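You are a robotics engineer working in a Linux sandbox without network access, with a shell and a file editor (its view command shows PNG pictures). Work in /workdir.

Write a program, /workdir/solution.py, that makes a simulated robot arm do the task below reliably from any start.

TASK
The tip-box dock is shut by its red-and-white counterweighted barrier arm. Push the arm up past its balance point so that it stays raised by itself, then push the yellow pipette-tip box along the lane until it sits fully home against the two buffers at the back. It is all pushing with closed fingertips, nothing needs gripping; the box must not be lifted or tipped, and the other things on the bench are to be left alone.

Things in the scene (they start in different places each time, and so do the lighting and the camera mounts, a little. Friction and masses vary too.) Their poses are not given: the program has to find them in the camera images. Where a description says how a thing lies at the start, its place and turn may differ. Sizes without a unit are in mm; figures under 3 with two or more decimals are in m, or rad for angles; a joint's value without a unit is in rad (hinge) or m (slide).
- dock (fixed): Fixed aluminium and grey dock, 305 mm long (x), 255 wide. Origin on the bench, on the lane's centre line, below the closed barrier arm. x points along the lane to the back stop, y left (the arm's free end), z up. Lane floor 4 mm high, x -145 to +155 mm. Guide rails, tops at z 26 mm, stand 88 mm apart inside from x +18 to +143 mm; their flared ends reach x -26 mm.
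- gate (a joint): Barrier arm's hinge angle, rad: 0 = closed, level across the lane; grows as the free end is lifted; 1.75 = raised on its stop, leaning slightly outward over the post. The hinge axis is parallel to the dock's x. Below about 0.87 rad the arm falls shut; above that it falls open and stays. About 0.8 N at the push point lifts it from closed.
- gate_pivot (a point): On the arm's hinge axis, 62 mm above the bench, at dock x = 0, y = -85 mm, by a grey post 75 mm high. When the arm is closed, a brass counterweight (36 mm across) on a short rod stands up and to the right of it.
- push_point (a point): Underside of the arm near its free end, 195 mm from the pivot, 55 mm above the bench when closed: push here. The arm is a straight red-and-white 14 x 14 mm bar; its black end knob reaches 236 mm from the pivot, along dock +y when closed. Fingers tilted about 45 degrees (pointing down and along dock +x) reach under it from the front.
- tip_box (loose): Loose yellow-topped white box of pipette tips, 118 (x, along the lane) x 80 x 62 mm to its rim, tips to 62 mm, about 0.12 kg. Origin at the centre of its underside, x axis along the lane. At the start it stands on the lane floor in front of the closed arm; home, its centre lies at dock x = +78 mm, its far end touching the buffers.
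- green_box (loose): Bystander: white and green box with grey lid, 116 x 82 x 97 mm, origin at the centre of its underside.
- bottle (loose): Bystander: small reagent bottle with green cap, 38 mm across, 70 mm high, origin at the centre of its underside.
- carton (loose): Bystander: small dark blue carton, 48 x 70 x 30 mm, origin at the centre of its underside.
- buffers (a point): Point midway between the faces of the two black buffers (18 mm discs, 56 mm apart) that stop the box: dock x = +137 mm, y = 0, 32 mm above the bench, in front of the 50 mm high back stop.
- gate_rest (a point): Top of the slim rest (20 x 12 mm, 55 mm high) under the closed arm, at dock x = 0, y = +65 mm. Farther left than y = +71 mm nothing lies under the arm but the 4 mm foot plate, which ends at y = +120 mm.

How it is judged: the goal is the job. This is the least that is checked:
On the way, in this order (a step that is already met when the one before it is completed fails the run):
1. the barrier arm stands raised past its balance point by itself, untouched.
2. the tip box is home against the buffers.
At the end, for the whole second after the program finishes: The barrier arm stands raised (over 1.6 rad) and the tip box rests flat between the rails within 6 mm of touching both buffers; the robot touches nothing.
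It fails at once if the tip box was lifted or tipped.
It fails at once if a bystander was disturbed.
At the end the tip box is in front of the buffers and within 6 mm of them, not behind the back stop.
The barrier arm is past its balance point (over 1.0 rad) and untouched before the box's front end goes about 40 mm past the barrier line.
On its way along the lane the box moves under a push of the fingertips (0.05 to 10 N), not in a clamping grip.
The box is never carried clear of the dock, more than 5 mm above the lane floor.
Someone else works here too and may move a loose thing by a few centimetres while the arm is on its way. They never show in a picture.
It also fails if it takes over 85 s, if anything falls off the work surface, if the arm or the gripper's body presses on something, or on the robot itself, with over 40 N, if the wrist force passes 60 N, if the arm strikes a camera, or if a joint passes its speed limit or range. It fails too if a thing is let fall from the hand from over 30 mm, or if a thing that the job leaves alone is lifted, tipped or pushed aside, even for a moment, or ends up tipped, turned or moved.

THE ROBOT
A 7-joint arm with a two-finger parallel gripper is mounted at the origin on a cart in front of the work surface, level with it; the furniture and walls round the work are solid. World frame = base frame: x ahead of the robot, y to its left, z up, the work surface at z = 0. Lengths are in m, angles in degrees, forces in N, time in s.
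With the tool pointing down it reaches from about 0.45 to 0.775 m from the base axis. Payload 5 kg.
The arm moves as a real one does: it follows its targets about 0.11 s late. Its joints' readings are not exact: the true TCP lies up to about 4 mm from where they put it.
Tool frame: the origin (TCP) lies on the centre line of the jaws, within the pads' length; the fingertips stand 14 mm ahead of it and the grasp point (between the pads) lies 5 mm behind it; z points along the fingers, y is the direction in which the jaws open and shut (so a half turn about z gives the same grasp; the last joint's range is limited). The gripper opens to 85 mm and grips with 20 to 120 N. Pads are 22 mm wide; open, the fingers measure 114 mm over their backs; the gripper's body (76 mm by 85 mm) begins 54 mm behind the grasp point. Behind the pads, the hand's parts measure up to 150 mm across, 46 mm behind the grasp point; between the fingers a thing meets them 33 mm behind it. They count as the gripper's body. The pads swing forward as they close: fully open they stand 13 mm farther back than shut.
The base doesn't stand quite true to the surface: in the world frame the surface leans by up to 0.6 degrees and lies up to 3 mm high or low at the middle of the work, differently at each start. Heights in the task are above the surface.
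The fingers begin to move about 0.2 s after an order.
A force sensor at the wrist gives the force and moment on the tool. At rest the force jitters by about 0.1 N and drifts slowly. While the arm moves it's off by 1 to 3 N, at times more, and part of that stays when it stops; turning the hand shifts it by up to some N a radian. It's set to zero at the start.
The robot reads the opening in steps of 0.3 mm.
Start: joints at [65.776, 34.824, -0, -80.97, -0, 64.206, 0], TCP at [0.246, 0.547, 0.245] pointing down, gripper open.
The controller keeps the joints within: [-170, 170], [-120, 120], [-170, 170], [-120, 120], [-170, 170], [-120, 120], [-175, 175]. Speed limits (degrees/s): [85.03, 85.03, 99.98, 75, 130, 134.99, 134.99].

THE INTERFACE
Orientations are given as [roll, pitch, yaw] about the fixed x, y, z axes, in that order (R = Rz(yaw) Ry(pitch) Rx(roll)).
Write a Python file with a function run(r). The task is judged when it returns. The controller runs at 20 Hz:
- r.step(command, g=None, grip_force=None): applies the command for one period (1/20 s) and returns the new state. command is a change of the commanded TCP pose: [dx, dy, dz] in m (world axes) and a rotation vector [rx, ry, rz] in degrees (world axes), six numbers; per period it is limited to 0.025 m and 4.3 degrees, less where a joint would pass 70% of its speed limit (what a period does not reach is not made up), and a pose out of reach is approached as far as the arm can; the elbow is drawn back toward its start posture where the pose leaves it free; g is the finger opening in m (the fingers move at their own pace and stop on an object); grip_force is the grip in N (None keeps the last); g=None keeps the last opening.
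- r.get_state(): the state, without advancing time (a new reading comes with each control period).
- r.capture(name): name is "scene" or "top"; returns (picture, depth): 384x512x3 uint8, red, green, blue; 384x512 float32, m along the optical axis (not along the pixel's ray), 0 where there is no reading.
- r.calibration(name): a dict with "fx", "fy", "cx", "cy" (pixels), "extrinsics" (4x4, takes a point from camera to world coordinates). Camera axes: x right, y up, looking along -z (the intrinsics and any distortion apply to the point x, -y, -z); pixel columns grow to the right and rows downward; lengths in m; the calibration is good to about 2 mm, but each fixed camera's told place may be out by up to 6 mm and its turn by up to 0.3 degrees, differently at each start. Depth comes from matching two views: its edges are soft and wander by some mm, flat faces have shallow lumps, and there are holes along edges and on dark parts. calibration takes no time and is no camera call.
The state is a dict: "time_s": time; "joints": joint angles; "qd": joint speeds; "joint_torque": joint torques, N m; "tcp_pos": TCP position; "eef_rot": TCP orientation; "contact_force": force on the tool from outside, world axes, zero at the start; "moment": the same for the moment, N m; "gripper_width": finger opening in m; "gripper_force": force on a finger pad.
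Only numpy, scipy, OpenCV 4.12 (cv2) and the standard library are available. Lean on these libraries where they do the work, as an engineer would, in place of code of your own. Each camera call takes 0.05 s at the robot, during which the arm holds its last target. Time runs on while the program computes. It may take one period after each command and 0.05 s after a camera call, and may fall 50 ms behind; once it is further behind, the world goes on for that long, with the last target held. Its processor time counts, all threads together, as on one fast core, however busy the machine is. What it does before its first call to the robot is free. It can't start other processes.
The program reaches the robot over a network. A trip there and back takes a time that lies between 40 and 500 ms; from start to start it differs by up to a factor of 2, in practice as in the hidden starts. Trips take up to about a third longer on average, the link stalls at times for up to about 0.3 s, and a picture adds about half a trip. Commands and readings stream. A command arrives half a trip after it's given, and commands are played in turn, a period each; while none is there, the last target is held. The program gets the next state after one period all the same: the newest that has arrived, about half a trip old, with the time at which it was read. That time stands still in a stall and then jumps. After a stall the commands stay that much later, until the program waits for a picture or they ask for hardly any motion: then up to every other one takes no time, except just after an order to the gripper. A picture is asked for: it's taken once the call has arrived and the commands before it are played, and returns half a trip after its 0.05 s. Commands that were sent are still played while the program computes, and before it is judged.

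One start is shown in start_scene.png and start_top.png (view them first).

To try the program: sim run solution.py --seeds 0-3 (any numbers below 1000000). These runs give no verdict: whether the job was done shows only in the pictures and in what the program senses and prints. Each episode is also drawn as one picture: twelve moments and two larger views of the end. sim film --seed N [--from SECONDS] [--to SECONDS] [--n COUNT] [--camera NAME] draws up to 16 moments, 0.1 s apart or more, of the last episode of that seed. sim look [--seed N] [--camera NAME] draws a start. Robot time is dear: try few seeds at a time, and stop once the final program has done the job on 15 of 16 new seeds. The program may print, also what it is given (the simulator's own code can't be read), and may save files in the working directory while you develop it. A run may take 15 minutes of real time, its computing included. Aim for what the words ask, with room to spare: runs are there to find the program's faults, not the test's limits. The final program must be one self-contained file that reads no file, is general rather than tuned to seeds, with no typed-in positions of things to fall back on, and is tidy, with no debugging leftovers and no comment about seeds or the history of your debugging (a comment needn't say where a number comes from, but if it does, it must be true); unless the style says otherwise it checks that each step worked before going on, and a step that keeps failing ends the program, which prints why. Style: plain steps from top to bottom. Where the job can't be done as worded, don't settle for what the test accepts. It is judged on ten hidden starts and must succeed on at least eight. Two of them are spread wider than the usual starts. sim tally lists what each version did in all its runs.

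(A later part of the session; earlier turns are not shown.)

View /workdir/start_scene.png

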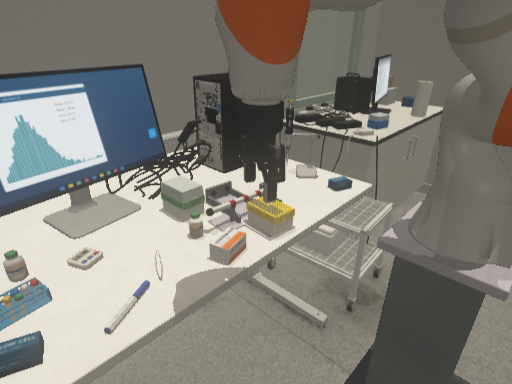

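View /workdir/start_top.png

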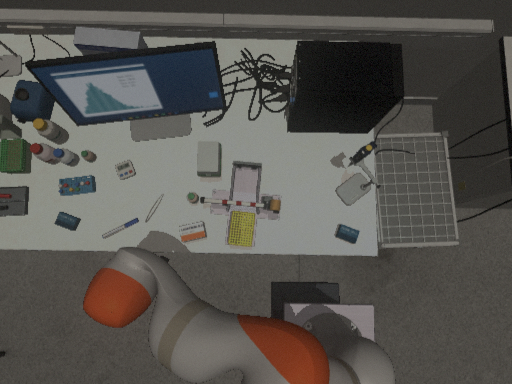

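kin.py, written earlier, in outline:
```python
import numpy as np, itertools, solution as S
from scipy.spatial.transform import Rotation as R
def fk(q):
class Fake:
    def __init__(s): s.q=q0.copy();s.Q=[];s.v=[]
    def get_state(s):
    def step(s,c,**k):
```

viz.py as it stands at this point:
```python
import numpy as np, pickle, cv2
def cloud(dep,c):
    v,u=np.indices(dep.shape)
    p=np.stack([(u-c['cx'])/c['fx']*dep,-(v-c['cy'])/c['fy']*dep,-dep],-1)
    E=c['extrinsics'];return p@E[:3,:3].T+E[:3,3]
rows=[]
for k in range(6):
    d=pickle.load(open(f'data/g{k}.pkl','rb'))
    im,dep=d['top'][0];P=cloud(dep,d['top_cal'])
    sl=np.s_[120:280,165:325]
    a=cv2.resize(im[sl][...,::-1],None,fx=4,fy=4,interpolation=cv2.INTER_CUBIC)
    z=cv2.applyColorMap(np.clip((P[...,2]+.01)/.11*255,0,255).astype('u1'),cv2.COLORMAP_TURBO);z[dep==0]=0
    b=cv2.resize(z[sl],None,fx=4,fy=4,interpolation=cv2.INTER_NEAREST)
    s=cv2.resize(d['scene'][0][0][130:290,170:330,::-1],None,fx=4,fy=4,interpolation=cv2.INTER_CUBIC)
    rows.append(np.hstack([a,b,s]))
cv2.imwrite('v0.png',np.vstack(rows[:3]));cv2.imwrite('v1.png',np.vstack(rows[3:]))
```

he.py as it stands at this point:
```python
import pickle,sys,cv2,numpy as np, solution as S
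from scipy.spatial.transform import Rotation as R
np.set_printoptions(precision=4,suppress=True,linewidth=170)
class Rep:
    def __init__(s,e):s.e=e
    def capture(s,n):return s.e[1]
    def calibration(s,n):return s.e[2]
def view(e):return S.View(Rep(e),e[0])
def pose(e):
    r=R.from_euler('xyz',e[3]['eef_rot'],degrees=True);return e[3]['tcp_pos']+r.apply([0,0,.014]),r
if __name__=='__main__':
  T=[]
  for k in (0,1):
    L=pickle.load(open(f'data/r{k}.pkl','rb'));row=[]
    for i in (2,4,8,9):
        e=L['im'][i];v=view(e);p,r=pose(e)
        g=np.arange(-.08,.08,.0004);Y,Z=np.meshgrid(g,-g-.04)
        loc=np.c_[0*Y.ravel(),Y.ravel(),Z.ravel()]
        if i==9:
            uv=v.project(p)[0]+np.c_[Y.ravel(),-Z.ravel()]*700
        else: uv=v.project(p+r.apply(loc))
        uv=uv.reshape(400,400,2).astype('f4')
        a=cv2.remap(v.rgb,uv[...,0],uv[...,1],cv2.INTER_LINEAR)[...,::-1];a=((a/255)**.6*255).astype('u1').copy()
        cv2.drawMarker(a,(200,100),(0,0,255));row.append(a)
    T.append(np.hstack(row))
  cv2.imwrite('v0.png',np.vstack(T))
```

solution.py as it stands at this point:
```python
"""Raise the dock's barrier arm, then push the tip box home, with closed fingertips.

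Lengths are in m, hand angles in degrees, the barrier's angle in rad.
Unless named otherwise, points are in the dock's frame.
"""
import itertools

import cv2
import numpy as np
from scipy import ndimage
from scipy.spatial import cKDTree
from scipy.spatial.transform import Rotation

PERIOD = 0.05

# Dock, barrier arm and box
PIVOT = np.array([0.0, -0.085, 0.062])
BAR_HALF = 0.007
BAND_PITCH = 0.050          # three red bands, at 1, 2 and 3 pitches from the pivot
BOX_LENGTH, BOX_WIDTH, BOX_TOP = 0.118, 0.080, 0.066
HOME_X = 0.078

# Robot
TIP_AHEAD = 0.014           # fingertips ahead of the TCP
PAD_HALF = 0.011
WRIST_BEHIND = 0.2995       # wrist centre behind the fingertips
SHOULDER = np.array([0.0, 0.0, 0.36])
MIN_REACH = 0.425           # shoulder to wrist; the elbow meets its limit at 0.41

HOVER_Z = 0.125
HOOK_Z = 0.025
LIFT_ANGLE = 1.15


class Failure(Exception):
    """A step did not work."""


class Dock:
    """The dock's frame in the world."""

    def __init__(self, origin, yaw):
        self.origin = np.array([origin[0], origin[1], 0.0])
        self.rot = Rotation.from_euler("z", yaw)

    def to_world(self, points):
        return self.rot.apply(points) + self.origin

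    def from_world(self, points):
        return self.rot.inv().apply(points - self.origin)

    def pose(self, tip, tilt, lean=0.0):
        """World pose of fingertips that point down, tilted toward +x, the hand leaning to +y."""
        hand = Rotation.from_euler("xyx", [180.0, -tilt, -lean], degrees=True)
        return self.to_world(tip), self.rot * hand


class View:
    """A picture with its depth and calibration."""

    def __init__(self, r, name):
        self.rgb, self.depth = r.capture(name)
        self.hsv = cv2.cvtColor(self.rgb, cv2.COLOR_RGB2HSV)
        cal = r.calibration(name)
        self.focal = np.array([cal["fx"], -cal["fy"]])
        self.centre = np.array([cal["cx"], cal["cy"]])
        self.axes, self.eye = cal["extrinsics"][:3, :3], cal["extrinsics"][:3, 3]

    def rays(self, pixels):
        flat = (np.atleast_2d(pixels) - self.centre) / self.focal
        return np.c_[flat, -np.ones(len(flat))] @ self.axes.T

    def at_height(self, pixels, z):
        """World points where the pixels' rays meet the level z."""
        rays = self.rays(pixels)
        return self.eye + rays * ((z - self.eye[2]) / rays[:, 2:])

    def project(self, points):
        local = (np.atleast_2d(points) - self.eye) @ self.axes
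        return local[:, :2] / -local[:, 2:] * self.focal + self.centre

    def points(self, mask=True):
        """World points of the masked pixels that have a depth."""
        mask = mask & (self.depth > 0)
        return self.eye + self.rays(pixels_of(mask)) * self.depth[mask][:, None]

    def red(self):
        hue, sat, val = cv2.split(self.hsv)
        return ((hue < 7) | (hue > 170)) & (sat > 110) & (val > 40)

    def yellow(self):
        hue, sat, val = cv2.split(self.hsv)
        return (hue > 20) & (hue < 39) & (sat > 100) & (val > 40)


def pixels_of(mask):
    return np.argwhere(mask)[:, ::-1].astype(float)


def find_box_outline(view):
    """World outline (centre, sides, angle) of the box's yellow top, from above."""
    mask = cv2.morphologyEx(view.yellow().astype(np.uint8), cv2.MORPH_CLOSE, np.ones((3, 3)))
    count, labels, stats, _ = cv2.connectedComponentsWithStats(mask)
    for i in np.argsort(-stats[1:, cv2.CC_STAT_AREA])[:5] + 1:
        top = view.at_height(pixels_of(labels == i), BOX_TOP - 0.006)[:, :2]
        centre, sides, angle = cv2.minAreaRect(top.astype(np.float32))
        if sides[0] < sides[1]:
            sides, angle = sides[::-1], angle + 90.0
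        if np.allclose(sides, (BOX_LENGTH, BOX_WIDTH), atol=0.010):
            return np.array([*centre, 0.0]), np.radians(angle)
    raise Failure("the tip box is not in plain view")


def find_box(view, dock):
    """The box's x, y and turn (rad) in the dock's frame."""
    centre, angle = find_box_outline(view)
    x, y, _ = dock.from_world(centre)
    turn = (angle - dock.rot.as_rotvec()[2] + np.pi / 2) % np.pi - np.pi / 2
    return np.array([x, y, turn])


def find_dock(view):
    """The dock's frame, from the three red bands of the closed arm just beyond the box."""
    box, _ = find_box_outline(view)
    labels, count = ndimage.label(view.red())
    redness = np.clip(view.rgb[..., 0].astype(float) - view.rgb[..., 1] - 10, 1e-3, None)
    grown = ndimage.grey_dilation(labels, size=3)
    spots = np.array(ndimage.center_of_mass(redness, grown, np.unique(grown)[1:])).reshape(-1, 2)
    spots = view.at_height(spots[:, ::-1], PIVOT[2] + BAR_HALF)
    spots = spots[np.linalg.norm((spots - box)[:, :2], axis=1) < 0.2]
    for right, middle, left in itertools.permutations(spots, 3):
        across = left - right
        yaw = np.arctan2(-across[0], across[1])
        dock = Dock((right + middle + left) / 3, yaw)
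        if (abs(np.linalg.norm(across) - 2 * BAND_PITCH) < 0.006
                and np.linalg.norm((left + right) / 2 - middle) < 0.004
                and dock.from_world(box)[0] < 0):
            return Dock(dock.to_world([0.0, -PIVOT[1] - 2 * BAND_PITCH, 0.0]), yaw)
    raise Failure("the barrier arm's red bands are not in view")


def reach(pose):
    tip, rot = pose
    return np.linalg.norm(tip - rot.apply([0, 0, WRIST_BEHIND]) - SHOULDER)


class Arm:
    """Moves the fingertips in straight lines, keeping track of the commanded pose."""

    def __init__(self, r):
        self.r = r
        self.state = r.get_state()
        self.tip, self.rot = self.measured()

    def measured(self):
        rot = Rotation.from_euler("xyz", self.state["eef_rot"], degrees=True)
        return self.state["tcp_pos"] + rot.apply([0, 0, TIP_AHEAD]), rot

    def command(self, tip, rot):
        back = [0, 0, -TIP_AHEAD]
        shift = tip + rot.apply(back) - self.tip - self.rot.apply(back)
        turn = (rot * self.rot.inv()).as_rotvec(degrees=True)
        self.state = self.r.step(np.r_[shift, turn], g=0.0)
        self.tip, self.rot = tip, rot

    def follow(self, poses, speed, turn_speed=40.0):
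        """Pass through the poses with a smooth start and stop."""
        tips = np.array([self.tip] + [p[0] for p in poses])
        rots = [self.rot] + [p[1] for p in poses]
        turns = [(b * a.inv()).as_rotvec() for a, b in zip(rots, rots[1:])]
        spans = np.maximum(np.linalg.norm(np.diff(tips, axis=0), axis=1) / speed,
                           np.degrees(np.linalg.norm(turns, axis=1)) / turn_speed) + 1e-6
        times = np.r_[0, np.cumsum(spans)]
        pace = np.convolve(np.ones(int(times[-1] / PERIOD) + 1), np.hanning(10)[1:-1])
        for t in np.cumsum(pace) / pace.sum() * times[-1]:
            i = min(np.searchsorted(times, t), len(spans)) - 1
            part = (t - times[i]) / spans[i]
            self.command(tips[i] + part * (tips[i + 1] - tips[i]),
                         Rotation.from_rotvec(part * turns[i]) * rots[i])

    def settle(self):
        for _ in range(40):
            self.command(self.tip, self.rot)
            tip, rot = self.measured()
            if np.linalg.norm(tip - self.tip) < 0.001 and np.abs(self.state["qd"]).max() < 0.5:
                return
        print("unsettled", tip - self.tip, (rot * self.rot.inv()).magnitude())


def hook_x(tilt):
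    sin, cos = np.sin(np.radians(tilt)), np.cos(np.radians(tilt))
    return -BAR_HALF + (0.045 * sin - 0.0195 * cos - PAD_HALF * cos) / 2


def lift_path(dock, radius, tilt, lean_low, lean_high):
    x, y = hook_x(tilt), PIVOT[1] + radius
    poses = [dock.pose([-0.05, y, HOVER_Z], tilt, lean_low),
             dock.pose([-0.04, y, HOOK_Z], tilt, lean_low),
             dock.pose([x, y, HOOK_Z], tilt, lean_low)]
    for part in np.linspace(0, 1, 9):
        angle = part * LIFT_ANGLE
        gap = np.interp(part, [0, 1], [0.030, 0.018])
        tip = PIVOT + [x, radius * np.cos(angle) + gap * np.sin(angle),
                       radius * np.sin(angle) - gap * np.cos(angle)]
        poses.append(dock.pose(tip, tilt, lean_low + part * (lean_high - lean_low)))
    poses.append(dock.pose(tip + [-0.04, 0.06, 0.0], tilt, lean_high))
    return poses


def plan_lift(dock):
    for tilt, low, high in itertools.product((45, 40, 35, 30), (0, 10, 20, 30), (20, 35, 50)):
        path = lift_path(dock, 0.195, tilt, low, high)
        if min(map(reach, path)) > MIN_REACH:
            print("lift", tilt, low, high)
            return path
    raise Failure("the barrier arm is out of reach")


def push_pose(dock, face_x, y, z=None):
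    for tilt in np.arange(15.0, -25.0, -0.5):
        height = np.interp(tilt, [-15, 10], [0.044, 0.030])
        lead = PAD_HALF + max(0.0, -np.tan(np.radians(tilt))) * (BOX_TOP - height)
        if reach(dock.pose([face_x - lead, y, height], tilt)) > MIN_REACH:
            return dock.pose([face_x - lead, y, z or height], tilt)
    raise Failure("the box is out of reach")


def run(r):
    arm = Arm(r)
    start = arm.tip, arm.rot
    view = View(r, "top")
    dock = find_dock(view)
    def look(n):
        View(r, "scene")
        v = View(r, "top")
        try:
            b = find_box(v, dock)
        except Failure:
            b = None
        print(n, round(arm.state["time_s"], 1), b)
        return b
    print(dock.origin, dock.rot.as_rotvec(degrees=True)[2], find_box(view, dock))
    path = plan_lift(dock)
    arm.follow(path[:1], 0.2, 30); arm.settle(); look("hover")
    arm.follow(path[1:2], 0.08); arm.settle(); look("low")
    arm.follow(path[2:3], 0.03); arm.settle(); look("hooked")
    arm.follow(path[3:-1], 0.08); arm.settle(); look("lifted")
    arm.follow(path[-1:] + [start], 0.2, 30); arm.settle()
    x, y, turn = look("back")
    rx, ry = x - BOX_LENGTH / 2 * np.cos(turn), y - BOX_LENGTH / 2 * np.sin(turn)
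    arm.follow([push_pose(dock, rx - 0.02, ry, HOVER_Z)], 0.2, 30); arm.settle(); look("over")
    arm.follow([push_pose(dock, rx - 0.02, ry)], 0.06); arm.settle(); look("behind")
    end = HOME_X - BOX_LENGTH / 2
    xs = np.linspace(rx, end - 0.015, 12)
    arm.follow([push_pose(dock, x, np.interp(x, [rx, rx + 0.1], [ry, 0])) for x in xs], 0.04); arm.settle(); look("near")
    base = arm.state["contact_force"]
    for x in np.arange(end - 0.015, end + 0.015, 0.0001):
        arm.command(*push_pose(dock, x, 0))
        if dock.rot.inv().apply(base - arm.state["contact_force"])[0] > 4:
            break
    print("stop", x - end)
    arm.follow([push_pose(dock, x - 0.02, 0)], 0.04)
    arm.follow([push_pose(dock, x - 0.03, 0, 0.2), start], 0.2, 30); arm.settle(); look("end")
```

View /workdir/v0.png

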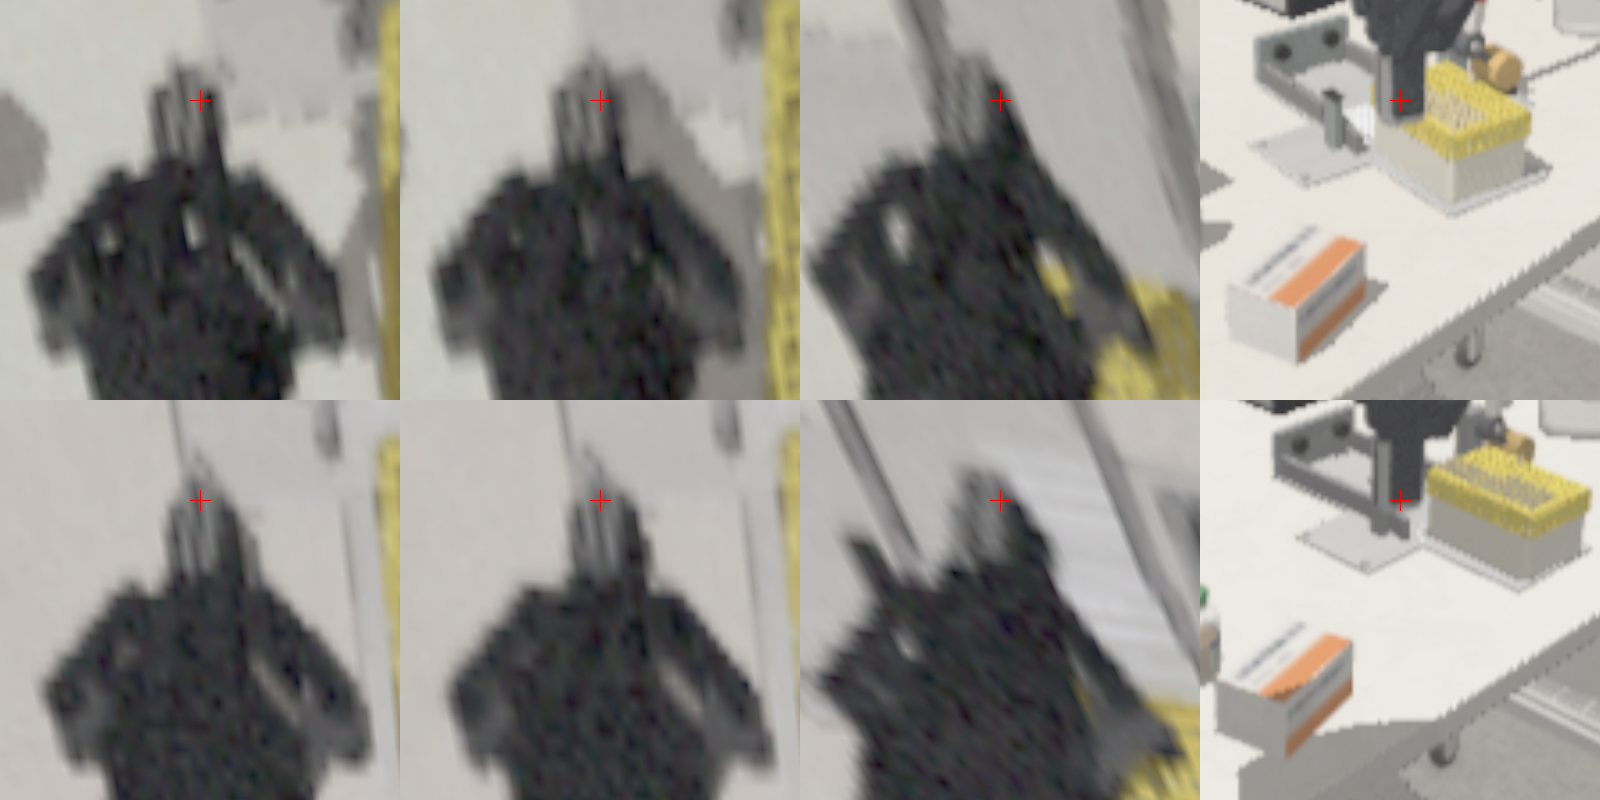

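```bash
cd /workdir; cat > solution.py <<'E'
"""Raise the dock's barrier arm, then push the tip box home, with closed fingertips.

Lengths are in m, the hand's angles in degrees, the barrier's and the box's in rad.
Points are in the dock's frame unless they are called world points.
A pose is a pair: world position of the fingertips, world rotation of the hand.
"""
import itertools

import cv2
import numpy as np
from scipy import ndimage
from scipy.spatial import cKDTree
from scipy.spatial.transform import Rotation

# Dock, barrier and box
PIVOT = np.array([0.0, -0.085, 0.062])
BAR_HALF = 0.007
BAND_PITCH = 0.050      # the red bands lie 1, 2 and 3 pitches from the pivot
BOX_LENGTH, BOX_WIDTH = 0.118, 0.080
BOX_TOP = 0.066         # on the lane floor
YELLOW_Z = 0.057        # middle of the box's yellow rim
HOME_X = 0.078

# Robot
PERIOD = 0.05
TIP_AHEAD = 0.014       # fingertips ahead of the TCP
WRIST_BEHIND = 0.2995   # wrist centre behind the fingertips
SHOULDER = np.array([0.0, 0.0, 0.36])
MIN_REACH = 0.422       # shoulder to wrist; the elbow meets its limit at 0.41
PAD_X, PAD_Y = 0.011, 0.013     # half sizes of the closed pads
LINK_X, LINK_BACK = 0.019, 0.043    # half thickness of the finger links, and where they begin
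# The closed hand as blocks between two sections: (half x, half y, distance behind the tips)
HAND = [((PAD_X, PAD_Y, 0.0), (PAD_X, PAD_Y, LINK_BACK)),
        ((LINK_X, 0.030, LINK_BACK), (0.012, 0.063, 0.083)),
        ((0.012, 0.063, 0.083), (0.012, 0.060, 0.105)),
        ((0.030, 0.038, 0.073), (0.038, 0.043, 0.150)),
        ((0.050, 0.050, 0.150), (0.065, 0.065, 0.230))]

# Motion
HOVER_Z = 0.130         # fingertips above everything near the dock
HOOK_Z = 0.028          # fingertips under the closed barrier
LIFT_ANGLE = 1.15       # well past the balance point
STANDOFF = 0.020        # gap to the box on the way down
CREEP_SPAN, CREEP_SPEED = 0.009, 0.0012
HOME_FORCE, GUARD_FORCE = 2.0, 15.0
LAST_TRY_TIME = 62.0    # s; a push begun later would not end in time


class Failure(Exception):
    """A step did not work."""


# ---------------------------------------------------------------- frames and cameras

class Dock:
    """The dock's frame in the world."""

    def __init__(self, origin, yaw):
        self.origin = np.array([origin[0], origin[1], 0.0])
        self.yaw = yaw
        self.rot = Rotation.from_euler("z", yaw)

    def to_world(self, points):
        return self.rot.apply(points) + self.origin

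    def from_world(self, points):
        return self.rot.inv().apply(points - self.origin)

    def pose(self, tip, tilt, lean=0.0):
        """Fingers pointing down, tilted to point toward +x, the hand leaning over to +y."""
        hand = Rotation.from_euler("xyx", [180.0, -tilt, -lean], degrees=True)
        return self.to_world(tip), self.rot * hand


class View:
    """A new picture, with its depth and calibration."""

    def __init__(self, r, name):
        self.rgb, self.depth = r.capture(name)
        hue, saturation, self.value = cv2.split(cv2.cvtColor(self.rgb, cv2.COLOR_RGB2HSV))
        self.red = ((hue < 7) | (hue > 170)) & (saturation > 110) & (self.value > 30)
        self.yellow = (hue > 19) & (hue < 40) & (saturation > 90) & (self.value > 30)
        cal = r.calibration(name)
        self.focal = np.array([cal["fx"], -cal["fy"]])
        self.centre = np.array([cal["cx"], cal["cy"]])
        extrinsics = np.asarray(cal["extrinsics"])
        self.axes, self.eye = extrinsics[:3, :3], extrinsics[:3, 3]

    def rays(self, pixels):
        flat = (np.atleast_2d(pixels) - self.centre) / self.focal
        return np.c_[flat, -np.ones(len(flat))] @ self.axes.T

    def at_height(self, pixels, z):
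        """World points where the pixels' rays meet the level z."""
        rays = self.rays(pixels)
        return self.eye + rays * ((z - self.eye[2]) / rays[:, 2:])

    def points(self, mask):
        """World points of the masked pixels that have a depth."""
        mask = mask & (self.depth > 0)
        return self.eye + self.rays(pixels_of(mask)) * self.depth[mask][:, None]

    def project(self, points):
        local = (np.atleast_2d(points) - self.eye) @ self.axes
        return local[:, :2] / -local[:, 2:] * self.focal + self.centre


def pixels_of(mask):
    return np.argwhere(mask)[:, ::-1].astype(float)


def blobs(mask):
    """The mask's five largest patches, the largest first, with gaps and holes filled."""
    closed = cv2.morphologyEx(mask.astype(np.uint8), cv2.MORPH_CLOSE, np.ones((3, 3), np.uint8))
    outlines, _ = cv2.findContours(closed, cv2.RETR_EXTERNAL, cv2.CHAIN_APPROX_SIMPLE)
    for outline in sorted(outlines, key=cv2.contourArea, reverse=True)[:5]:
        yield cv2.drawContours(np.zeros_like(closed), [outline], 0, 1, cv2.FILLED) > 0


# ---------------------------------------------------------------- finding things

def find_yellow_top(top):
    """World centre and direction of the box-sized yellow patch."""
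    for blob in blobs(top.yellow):
        patch = top.at_height(pixels_of(blob), YELLOW_Z)
        spread, axes = np.linalg.eigh(np.cov(patch[:, :2].T, bias=True))
        if np.allclose(np.sqrt(12 * abs(spread)), (BOX_WIDTH, BOX_LENGTH), atol=0.012):
            return patch.mean(axis=0), np.arctan2(axes[1, 1], axes[0, 1])
    raise Failure("the tip box is not in plain view")


def find_box(top, dock):
    """The box's x, y and turn."""
    centre, direction = find_yellow_top(top)
    x, y, _ = dock.from_world(centre)
    return x, y, (direction - dock.yaw + np.pi / 2) % np.pi - np.pi / 2


def find_dock(top):
    """The dock's frame, from the three red bands of the closed barrier just beyond the box."""
    box, _ = find_yellow_top(top)
    labels = ndimage.grey_dilation(ndimage.label(top.red)[0], size=3)
    redness = np.clip(top.rgb[..., 0].astype(float) - top.rgb[..., 1] - 10, 1e-3, None)
    spots = np.reshape(ndimage.center_of_mass(redness, labels, np.unique(labels)[1:]), (-1, 2))
    spots = top.at_height(spots[:, ::-1], PIVOT[2] + BAR_HALF)
    spots = spots[np.linalg.norm(spots - box, axis=1) < 0.2]
    for right, middle, left in itertools.permutations(spots, 3):
        across = left - right
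        bands = Dock((right + middle + left) / 3, np.arctan2(-across[0], across[1]))
        if (abs(np.linalg.norm(across) - 2 * BAND_PITCH) < 0.006
                and np.linalg.norm((left + right) / 2 - middle) < 0.004
                and bands.from_world(box)[0] < 0):
            return Dock(bands.to_world([0.0, -PIVOT[1] - 2 * BAND_PITCH, 0.0]), bands.yaw)
    raise Failure("the barrier's red bands are not in view")


def find_obstacles(top, dock):
    """Points of the things that stand round the barrier's free end, robot and barrier left out."""
    valid = top.depth > 0
    cloud = np.full(top.rgb.shape, np.nan)
    cloud[valid] = dock.from_world(top.points(valid))
    x, y, z = np.moveaxis(cloud, 2, 0)
    near = (x > -0.25) & (x < 0.08) & (y > 0.0) & (y < 0.32)
    z -= np.median(z[near & (abs(z) < 0.015)])
    robot = ndimage.binary_dilation((z > 0.115) | (top.value < 30), iterations=3)
    barrier = (abs(x) < 0.022) & (y < 0.168)
    tops = cloud[near & (z > 0.03) & ~robot & ~barrier]
    return np.vstack([tops * [1, 1, share] for share in (1.0, 0.7, 0.4)])


def find_barrier_angle(scene, dock):
    """The hinge angle, from the two outer red bands."""
    x, y, z = (dock.from_world(scene.points(scene.red)) - PIVOT).T
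    on_bands = (abs(x) < 0.03) & (abs(np.hypot(y, z) - 2.5 * BAND_PITCH) < BAND_PITCH)
    if on_bands.sum() < 4:
        raise Failure("the barrier is not in view")
    return np.median(np.arctan2(z, y)[on_bands])


def block_points(block, count):
    """A grid of points through one block of the hand, in the tool frame, from the fingertips."""
    signs = list(itertools.product(np.linspace(-1, 1, count), np.linspace(-1, 1, count), [-1]))
    return np.vstack([section * signs for section in np.linspace(*block, count)])


def find_camera_offset(top, pose):
    """How far the top camera sees the dark hand from where the joints put it (world)."""
    tip, rot = pose
    zoom, slack = 4, 6
    corners = [top.project(tip + rot.apply(block_points(block, 2))) for block in HAND]
    fingers = np.vstack(corners[:2])
    low, high = fingers.min(axis=0).astype(int) - 2, fingers.max(axis=0).astype(int) + 4
    model = np.zeros(((high - low) * zoom)[::-1], np.float32)
    for block in corners:
        outline = cv2.convexHull(np.int32(np.round((block - low + 0.5) * zoom - 0.5)))
        cv2.fillConvexPoly(model, outline, 1.0)
    patch = top.value[low[1] - slack:high[1] + slack, low[0] - slack:high[0] + slack]
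    dark = np.clip((0.5 - patch / np.percentile(patch, 85)) / 0.2, 0, 1).astype(np.float32)
    dark = cv2.resize(dark, None, fx=zoom, fy=zoom)
    _, score, _, best = cv2.minMaxLoc(cv2.matchTemplate(dark, model, cv2.TM_CCOEFF_NORMED))
    if score < 0.7:
        raise Failure("the hand is not seen where the joints put it")
    return top.at_height(top.project(tip) + np.array(best) / zoom - slack, tip[2])[0] - tip


def box_has_moved(before, now, world_point):
    """Whether yellow shows outside the box's earlier outline; the hand may hide a part of it."""
    window = np.zeros(now.yellow.shape, np.uint8)
    cv2.circle(window, now.project(world_point)[0].astype(int).tolist(), 45, 1, cv2.FILLED)
    old, new = (next(blobs(view.yellow & (window > 0)), None) for view in (before, now))
    if old is None or new is None:
        raise Failure("the scene camera does not see the tip box")
    hull = cv2.fillConvexPoly(np.zeros_like(window), cv2.convexHull(np.int32(pixels_of(old))), 1)
    return np.sum(new & ~ndimage.binary_dilation(hull)) > 20


# ---------------------------------------------------------------- moving the arm

class Arm:
    """Moves the closed fingertips along straight lines and keeps track of the commanded pose."""

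    def __init__(self, r):
        self.r = r
        self.state = r.get_state()
        self.trail = [self.measured()]

    def measured(self):
        rot = Rotation.from_euler("xyz", self.state["eef_rot"], degrees=True)
        return self.state["tcp_pos"] + rot.apply([0, 0, TIP_AHEAD]), rot

    def send(self, pose):
        (old_tip, old_rot), (tip, rot) = self.trail[-1], pose
        shift = tip - old_tip - rot.apply([0, 0, TIP_AHEAD]) + old_rot.apply([0, 0, TIP_AHEAD])
        turn = (rot * old_rot.inv()).as_rotvec(degrees=True)
        self.state = self.r.step(np.r_[shift, turn], g=0.0)
        self.trail.append(pose)

    def step(self, pose):
        """One period's command. On a hard contact, retrace the last second and a half."""
        self.send(pose)
        if np.linalg.norm(self.state["contact_force"]) > GUARD_FORCE:
            for earlier in self.trail[:-30:-1]:
                self.send(earlier)
            raise Failure("the hand ran into something")

    def glide(self, poses, speed, turn_speed=35.0):
        """Pass through the poses, with a smooth start and stop."""
        tips, rots = zip(self.trail[-1], *poses)
        shifts = np.diff(tips, axis=0)
        turns = np.array([(b * a.inv()).as_rotvec() for a, b in zip(rots, rots[1:])])
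        spans = np.maximum(np.linalg.norm(shifts, axis=1) / speed,
                           np.degrees(np.linalg.norm(turns, axis=1)) / turn_speed) + 1e-6
        times = np.r_[0, np.cumsum(spans)]
        pace = np.convolve(np.ones(int(times[-1] / PERIOD) + 1), np.hanning(10)[1:-1])
        for t in np.cumsum(pace) / pace.sum() * times[-1]:
            i = min(np.searchsorted(times, t), len(spans)) - 1
            part = (t - times[i]) / spans[i]
            self.step((tips[i] + part * shifts[i], Rotation.from_rotvec(part * turns[i]) * rots[i]))

    def move(self, poses, speed):
        """Glide through the poses and wait until the readings show the last one."""
        tip, rot = goal = poses[-1]
        for path in (poses, [goal]):
            self.glide(path, speed)
            for _ in range(40):
                self.step(goal)
                at_tip, at_rot = self.measured()
                if np.linalg.norm(at_tip - tip) < 0.001 and (at_rot * rot.inv()).magnitude() < 0.01:
                    return
            self.trail.append(self.measured())
        raise Failure("the arm does not reach its target")


def within_reach(pose):
    tip, rot = pose
    return np.linalg.norm(tip - rot.apply([0, 0, WRIST_BEHIND]) - SHOULDER) > MIN_REACH


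# ---------------------------------------------------------------- raising the barrier

def lift_path(dock, radius, tilt, lean, top_lean):
    """Poses: hover, down in front of the barrier, under it, up along its arc, and away."""
    sin, cos = np.sin(np.radians(tilt)), np.cos(np.radians(tilt))
    # The bar's front edge is to lie midway between the pads' end and the finger links.
    x = -BAR_HALF + (LINK_BACK * sin - LINK_X * cos - PAD_X * cos) / 2
    y = PIVOT[1] + radius
    path = [dock.pose(tip, tilt, lean)
            for tip in ([-0.05, y, HOVER_Z], [-0.04, y, HOOK_Z], [x, y, HOOK_Z])]
    for part in np.linspace(0, 1, 9)[1:]:
        behind_bar = np.interp(part, [0, 1], [PIVOT[2] - HOOK_Z, 0.018])
        tip = PIVOT + Rotation.from_euler("x", part * LIFT_ANGLE).apply([x, radius, -behind_bar])
        path.append(dock.pose(tip, tilt, lean + part * (top_lean - lean)))
    return path + [dock.pose(tip + [-0.02, 0.06, 0.0], tilt, top_lean)]


def plan_lift(dock, obstacles):
    """The first reachable lift that clears the obstacles well, or else the one that does best."""
    hand = cKDTree(np.vstack([block_points(block, 12) for block in HAND]))
    obstacles = dock.to_world(obstacles)
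    ample, best_gap, best_path = 0.015, 0.004, None
    for tilt, lean, radius in itertools.product((45, 40, 35, 30, 25), (15, 25, 5, 35, -5, 45),
                                                (0.195, 0.205, 0.185)):
        paths = (lift_path(dock, radius, tilt, lean, top_lean) for top_lean in (30, 45, 60))
        path = next((path for path in paths if all(map(within_reach, path))), None)
        if path is None:
            continue
        in_hand_frame = np.vstack([rot.inv().apply(obstacles - tip) for tip, rot in path[1:5]])
        gap = hand.query(in_hand_frame, distance_upper_bound=ample)[0].min(initial=np.inf)
        if gap >= ample:
            return path
        if gap > best_gap:
            best_gap, best_path = gap, path
    if best_path is None:
        raise Failure("there is no free way to the underside of the barrier")
    return best_path


def raise_barrier(r, arm, seen_dock, lookout):
    """Lift the barrier until it falls open. Returns the dock's frame as the joints reckon it."""
    obstacles = find_obstacles(View(r, "top"), seen_dock)
    arm.move(plan_lift(seen_dock, obstacles)[:1], 0.2)
    if arm.state["gripper_width"] > 0.003:
        raise Failure("the fingers did not close")

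    top = View(r, "top")
    dock = Dock(seen_dock.origin - find_camera_offset(top, arm.measured()), seen_dock.yaw)
    obstacles = np.vstack([obstacles, find_obstacles(top, seen_dock)])
    hover, down, under, *arc, away = plan_lift(dock, obstacles)

    arm.move([hover, down], 0.08)
    arm.move([under], 0.03)
    arm.move(arc, 0.08)
    arm.move([away, lookout], 0.2)
    return dock


# ---------------------------------------------------------------- pushing the box

def push_pose(dock, x, y, most_tilt=15.0):
    """Pose with the front of the pads at x, y, low on the box, tilted as far as the reach allows.

    Close to the base the hand has to lean forward, and the pads meet the box's upper edge.
    """
    for tilt in np.arange(most_tilt, -28.0, -0.5):
        z = np.interp(tilt, [-15, 10], [0.044, 0.030])
        lead = PAD_X + max(0.0, -np.tan(np.radians(tilt))) * (BOX_TOP - z)
        pose = dock.pose([x - lead, y, z], tilt)
        if within_reach(pose):
            return pose
    raise Failure("the tip box is out of reach")


def above(pose):
    tip, rot = pose
    return np.array([tip[0], tip[1], HOVER_Z]), rot


def go_down_beside_box(r, arm, pose, scene, box_point):
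    """Lower the fingertips to the pose. False, with the hand up, if the box has been moved."""
    for waypoint, speed in ((above(pose), 0.2), (pose, 0.06)):
        arm.move([waypoint], speed)
        if box_has_moved(scene, View(r, "scene"), box_point):
            print("The tip box has been moved: looking again.")
            arm.glide([above(pose)], 0.1)
            return False
    return True


def centre_box(r, arm, dock, box, scene):
    """Push on the box's side until its front end faces the mouth of the rails."""
    x, y, turn = box
    front_y = y + BOX_LENGTH / 2 * np.sin(turn)
    side = np.sign(front_y)
    touch_y = y + side * (BOX_WIDTH / 2 + PAD_Y)
    start, end = (push_pose(dock, x + PAD_X, at, most_tilt=8.0)
                  for at in (touch_y + side * STANDOFF, touch_y - front_y))
    if go_down_beside_box(r, arm, start, scene, dock.to_world([x, y, YELLOW_Z])):
        arm.move([end], 0.025)
        arm.glide([start, above(start)], 0.1)


def push_box(r, arm, dock, box, scene):
    """Push the box along the lane, the last bit slowly, until the buffers are felt."""
    x, y, turn = box
    rear_x, rear_y = x - BOX_LENGTH / 2 * np.cos(turn), y - BOX_LENGTH / 2 * np.sin(turn)
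    home_x = HOME_X - BOX_LENGTH / 2
    start = push_pose(dock, rear_x - STANDOFF, rear_y)
    if not go_down_beside_box(r, arm, start, scene, dock.to_world([x, y, YELLOW_Z])):
        return

    stations = np.linspace(rear_x - STANDOFF, home_x - CREEP_SPAN, 15)
    sideways = np.interp(stations, [min(rear_x, -0.03), -0.02], [rear_y, 0.0])
    arm.move([push_pose(dock, *at) for at in zip(stations, sideways)], 0.04)

    unloaded = arm.state["contact_force"]
    for x in np.arange(home_x - CREEP_SPAN, home_x + CREEP_SPAN, CREEP_SPEED * PERIOD):
        arm.step(push_pose(dock, x, 0.0))
        if dock.rot.inv().apply(unloaded - arm.state["contact_force"])[0] > HOME_FORCE:
            print(f"Buffers felt {1000 * (x - home_x):+.1f} mm from where they were expected.")
            break
    clear = push_pose(dock, x - STANDOFF, 0.0)
    arm.glide([clear], 0.06)
    arm.glide([above(clear)], 0.15)


# ---------------------------------------------------------------- the job

def do_job(r):
    # 1. Find the dock. Just above the start pose the arm hides it from neither camera.
    arm = Arm(r)
    tip, rot = arm.measured()
    lookout = tip + [0.0, 0.0, 0.09], rot
    seen_dock = find_dock(View(r, "top"))

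    # 2. Raise the barrier, and see from a distance that it stays up.
    for _ in range(2):
        dock = raise_barrier(r, arm, seen_dock, lookout)
        scene = View(r, "scene")
        angle = find_barrier_angle(scene, seen_dock)
        print(f"Barrier at {angle:.2f} rad.")
        if angle > 1.5:
            break
    else:
        raise Failure("the barrier does not stay raised")

    # 3. Look and push until the box is seen to be home.
    while True:
        x, y, turn = box = find_box(View(r, "top"), seen_dock)
        print(f"Box at x {1000 * x:.1f} mm, y {1000 * y:.1f} mm, turned {turn:.3f} rad.")
        if abs(x - HOME_X) < 0.004 and abs(y) < 0.008:
            break
        if arm.state["time_s"] > LAST_TRY_TIME:
            raise Failure("the tip box is not home, and there is no time for another push")
        if abs(y + BOX_LENGTH / 2 * np.sin(turn)) > 0.012 and x < -BOX_LENGTH / 2:
            centre_box(r, arm, dock, box, scene)
        else:
            push_box(r, arm, dock, box, scene)
        arm.move([lookout], 0.25)
        scene = View(r, "scene")

    # 4. Check that the barrier still stands.
    if find_barrier_angle(scene, seen_dock) < 1.5:
        raise Failure("the barrier has come down again")


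def run(r):
    try:
        do_job(r)
        print("Done: the barrier is raised and the tip box is home.")
    except Failure as reason:
        print(f"Stopped: {reason}.")
E
cat > off.py <<'E'
from he import *
import time
for k in range(6):
    d=pickle.load(open(f'data/g{k}.pkl','rb'));v=view(('top',d['top'][0],d['top_cal']));t=time.process_time();D=S.find_dock(v);O=S.find_obstacles(v,D);t1=time.process_time();p=S.plan_lift(D,O)
    print(k,D.origin,D.yaw,np.array(S.find_box(v,D)),len(O),(D.rot.inv()*p[1][1]).as_euler('xyx',degrees=True).round(),D.from_world(p[2][0]),t1-t,time.process_time()-t1)
for k in (0,1):
    L=pickle.load(open(f'data/r{k}.pkl','rb'))['im'];V=[view(e) for e in L];D=S.find_dock(V[0])
    for i in (2,4):print('off',D.rot.inv().apply(S.find_camera_offset(V[i],pose(L[i]))))
    O=S.find_obstacles(V[2],D);O=O[:len(O)//3];print(len(O),O[(abs(O[:,1]-.115)<.06)])
    for i in (1,7,9,11,17):
        try:print('ang',i,S.find_barrier_angle(V[i],D))
        except S.Failure as e:print(e)
    print([S.box_has_moved(V[7],V[i],D.to_world([-.08,0,.057])) for i in (9,11,13,15)],np.array(S.find_box(V[18],D)))
E
python3 off.py
```

```text
0 [0.5425 0.2488 0.    ] -0.1702900155690703 [-0.0788  0.0029 -0.0532] 4443 [ -0.  45. 165.] [-0.0024  0.11    0.028 ] 0.10205434899999999 0.024500018999999984
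1 [0.5651 0.1592 0.    ] -0.19753897483199576 [-0.076   0.0047  0.0437] 4275 [ -0.  45. 165.] [-0.0024  0.11    0.028 ] 0.11313346600000007 0.03104284699999993
2 [0.5254 0.1915 0.    ] 0.005806506914041472 [-0.0854 -0.0009 -0.0355] 2298 [ -0.  45. 165.] [-0.0024  0.11    0.028 ] 0.10871629199999999 0.01816792399999989
3 [0.534  0.1497 0.    ] 0.13332902900319474 [-0.084  -0.0002 -0.0294] 1695 [ -0.  45. 145.] [-0.0024  0.11    0.028 ] 0.11020823600000007 0.060899196000000044
4 [0.5364 0.1634 0.    ] -0.10215475349701911 [-0.086  -0.0007 -0.0954] 2460 [ -0.  45. 165.] [-0.0024  0.11    0.028 ] 0.094691305 0.01821214400000004
5 [0.6008 0.1715 0.    ] -0.17367350757540684 [-0.0787 -0.0017 -0.0429] 2898 [ -0.  45. 165.] [-0.0024  0.11    0.028 ] 0.10817037200000001 0.018166737000000044
off [-0.004   0.0037  0.    ]
off [-0.0022  0.0025 -0.    ]
1221 []
ang 1 -0.03347638835627413
ang 7 1.7388297692093795
ang 9 1.750545162668075
ang 11 1.7315787528957538
ang 17 1.760472219761472
[np.False_, np.False_, np.False_, np.True_] [ 0.0798 -0.0013 -0.0295]
off [-0.0069 -0.0042  0.    ]
off [-0.0074 -0.0036  0.    ]
738 []
ang 1 -0.0025451571794421575
ang 7 1.7034351635685832
ang 9 1.7110056652824428
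ang 11 1.6996450593456305
ang 17 1.6979539693992505
[np.False_, np.False_, np.False_, np.True_] [ 0.081   0.0014 -0.0145]
```

```bash
cd /workdir; cat > kin2.py <<'E'
from kin import *
import time
for x,y,w in[(.5365,.15,7.5),(.505,.125,17),(.49,.11,18),(.505,.125,0),(.505,.125,-17),(.50,.29,17),(.64,.29,17),(.64,.29,-17),(.63,.12,-17)]:
    print(x,y,w);d=S.Dock([x,y],np.radians(w));f=Fake();a=S.Arm(f);t,r=a.measured();st=t+[0,0,.09],r
    try:
        t=time.process_time();p=S.plan_lift(d,np.zeros((0,3)));print('  ',[(d.rot.inv()*q[1]).as_euler('xyx',degrees=True) for q in (p[0],p[-1])],time.process_time()-t)
        a.move(p[:1],.2);a.move(p[1:-1],.08);a.move([p[-1],st],.2);f.rep('lift')
    except S.Failure as e:print(e)
    try:a.move([S.above(S.push_pose(d,-.185,0))],.2);a.move([S.push_pose(d,x,0) for x in np.linspace(-.185,.02,12)],.05);a.move([st],.25);f.rep('push')
    except S.Failure as e:print(e)
E
python3 kin2.py; cat solution.py harness.py > dev.py; sim run dev.py --seeds 6-9
```

```text
0.5365 0.15 7.5
   [array([ -0.,  45., 145.]), array([ -0.,  45., 120.])] 0.04750926499999997
   lift t 10.5 max [ 89.   61.1  42.2 117.1  86.4  75.8 119.8] min|q6| 26.0 v% [18.1 38.1 26.5 40.2 28.9 20.6 45.8]
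   push t 11.950000000000001 max [ 60.2  43.5  15.6 118.1   8.2  75.7  10.9] min|q6| 10.0 v% [24.4 21.7 12.3 45.8  8.5 22.2  6. ]
0.505 0.125 17
   [array([ -0.,  25., 145.]), array([  0.,  25., 135.])] 0.06390831899999982
   lift t 10.450000000000001 max [ 76.7  51.8  28.5 117.9  65.7  75.7  89.1] min|q6| 31.0 v% [18.7 19.1 16.1 37.5 21.3 14.8 33. ]
   push t 12.200000000000001 max [ 60.9  40.8  13.4 118.3   7.   75.6   7.2] min|q6| 9.0 v% [33.8 22.  10.  49.8  8.  23.2  7.6]
0.49 0.11 18
there is no free way to the underside of the barrier
   push t 12.200000000000001 max [ 65.8  39.7  12.8 118.3   6.4  75.4  10.3] min|q6| 9.0 v% [37.6 22.5  7.7 52.   5.5 23.6  9.3]
0.505 0.125 0
   [array([ -0.,  45., 145.]), array([  0.,  45., 120.])] 0.010989708000000098
   lift t 10.700000000000001 max [ 85.3  59.6  35.4 116.4  79.2  75.8 115.7] min|q6| 35.0 v% [15.4 29.7 19.8 38.8 25.2 18.2 40.2]
   push t 11.9 max [ 60.1  41.2  15.4 118.1  11.2  75.7  16.6] min|q6| 9.0 v% [26.  22.1 12.1 49.6 10.3 22.8  8.9]
0.505 0.125 -17
   [array([ -0.,  45., 165.]), array([ -0.,  45., 150.])] 0.003758452999999662
   lift t 11.350000000000001 max [ 79.4  57.6  36.1 113.1  65.3  75.8 122.4] min|q6| 30.0 v% [15.5 21.4 16.7 33.5 18.5 17.3 33.9]
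   push t 12.05 max [ 58.6  42.3  16.  118.1  17.9  75.7  39. ] min|q6| 12.0 v% [22.1 22.8 15.8 48.3 10.4 21.8 14.7]
0.5 0.29 17
   [array([ -0.,  45., 165.]), array([  0.,  45., 150.])] 0.003755803000000224
   lift t 9.950000000000001 max [104.2  70.8  54.1 117.9  70.1  75.5  90.7] min|q6| 0.0 v% [43.  51.4 49.4 41.4 31.8 27.9 47. ]
   push t 11.0 max [ 60.5  45.1   9.1 118.    6.7  75.5  18.4] min|q6| 9.0 v% [19.5 22.2  9.8 41.9  5.9 24.9  7.6]
0.64 0.29 17
   [array([ -0.,  45., 165.]), array([  0.,  45., 150.])] 0.003895722999999851
   lift t 10.25 max [ 81.9  69.6  47.4 104.6  53.8  75.5  66. ] min|q6| 0.0 v% [22.8 41.9 45.1 31.9 21.8 26.  32.2]
   push t 11.75 max [ 59.8  55.7  10.3 116.3   7.1  75.5  14.7] min|q6| 10.0 v% [21.1 24.  11.3 42.1  3.7 19.6  4.8]
0.64 0.29 -17
   [array([ -0.,  45., 165.]), array([ -0.,  45., 150.])] 0.0039056429999999587
   lift t 11.350000000000001 max [70.1 72.2 27.5 86.6 54.8 75.9 92.9] min|q6| 45.0 v% [11.8 28.4 14.1 50.2 17.2 15.4 26.1]
   push t 12.15 max [56.1 57.5 19.2 99.6 19.9 75.8 76.3] min|q6| 28.0 v% [20.7 23.9 17.2 26.4  5.3 17.1 20.6]
0.63 0.12 -17
   [array([ -0.,  45., 165.]), array([ -0.,  45., 150.])] 0.0038148929999999304
   lift t 11.55 max [ 68.7  63.3  36.4 101.2  64.6  75.9 103.6] min|q6| 28.0 v% [15.6 24.1 16.6 29.8 17.5 16.6 28.3]
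   push t 12.4 max [ 55.3  50.7  19.7 118.3  20.8  75.8  62.3] min|q6| 14.0 v% [25.5 22.4 16.9 42.3  5.3 18.6 15.2]
seed 6: ran (36.29 s)
  peaks (forces smoothed over 0.04 s; joint_speed as a share of its limit): {'wrist_N': 4.68, 'joint_speed': 0.4}
  printed:
    Barrier at 1.67 rad.
    Box at x -74.5 mm, y 2.2 mm, turned -0.050 rad.
    Buffers felt -4.6 mm from where they were expected.
    Box at x 79.9 mm, y -0.8 mm, turned -0.013 rad.
    Done: the barrier is raised and the tip box is home.
    log 2
seed 7: ran (38.73 s)
  peaks (forces smoothed over 0.04 s; joint_speed as a share of its limit): {'wrist_N': 5.58, 'joint_speed': 0.42}
  printed:
    Barrier at 1.74 rad.
    Box at x -83.8 mm, y 5.3 mm, turned 0.038 rad.
    Buffers felt -2.3 mm from where they were expected.
    Box at x 81.2 mm, y 0.2 mm, turned -0.001 rad.
    Done: the barrier is raised and the tip box is home.
    log 3
seed 8: ran (37.77 s)
  peaks (forces smoothed over 0.04 s; joint_speed as a share of its limit): {'wrist_N': 4.24, 'joint_speed': 0.41}
  printed:
    Barrier at 1.71 rad.
    Box at x -75.0 mm, y -1.6 mm, turned -0.029 rad.
    Buffers felt -0.4 mm from where they were expected.
    Box at x 80.2 mm, y -0.7 mm, turned 0.003 rad.
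    Done: the barrier is raised and the tip box is home.
    log 4
seed 9: ran (39.48 s)
  peaks (forces smoothed over 0.04 s; joint_speed as a share of its limit): {'wrist_N': 4.96, 'joint_speed': 0.41}
  printed:
    Barrier at 1.81 rad.
    Box at x -78.1 mm, y 5.1 mm, turned 0.044 rad.
    Buffers felt -1.2 mm from where they were expected.
    Box at x 79.3 mm, y -0.3 mm, turned -0.010 rad.
    Done: the barrier is raised and the tip box is home.
    log 5
seed 6 drawn, picture: /workdir/pics/film_12_6.png
seed 7 drawn, picture: /workdir/pics/film_12_7.png
seed 8 drawn, picture: /workdir/pics/film_12_8.png
seed 9 drawn, picture: /workdir/pics/film_12_9.png
4 run
```

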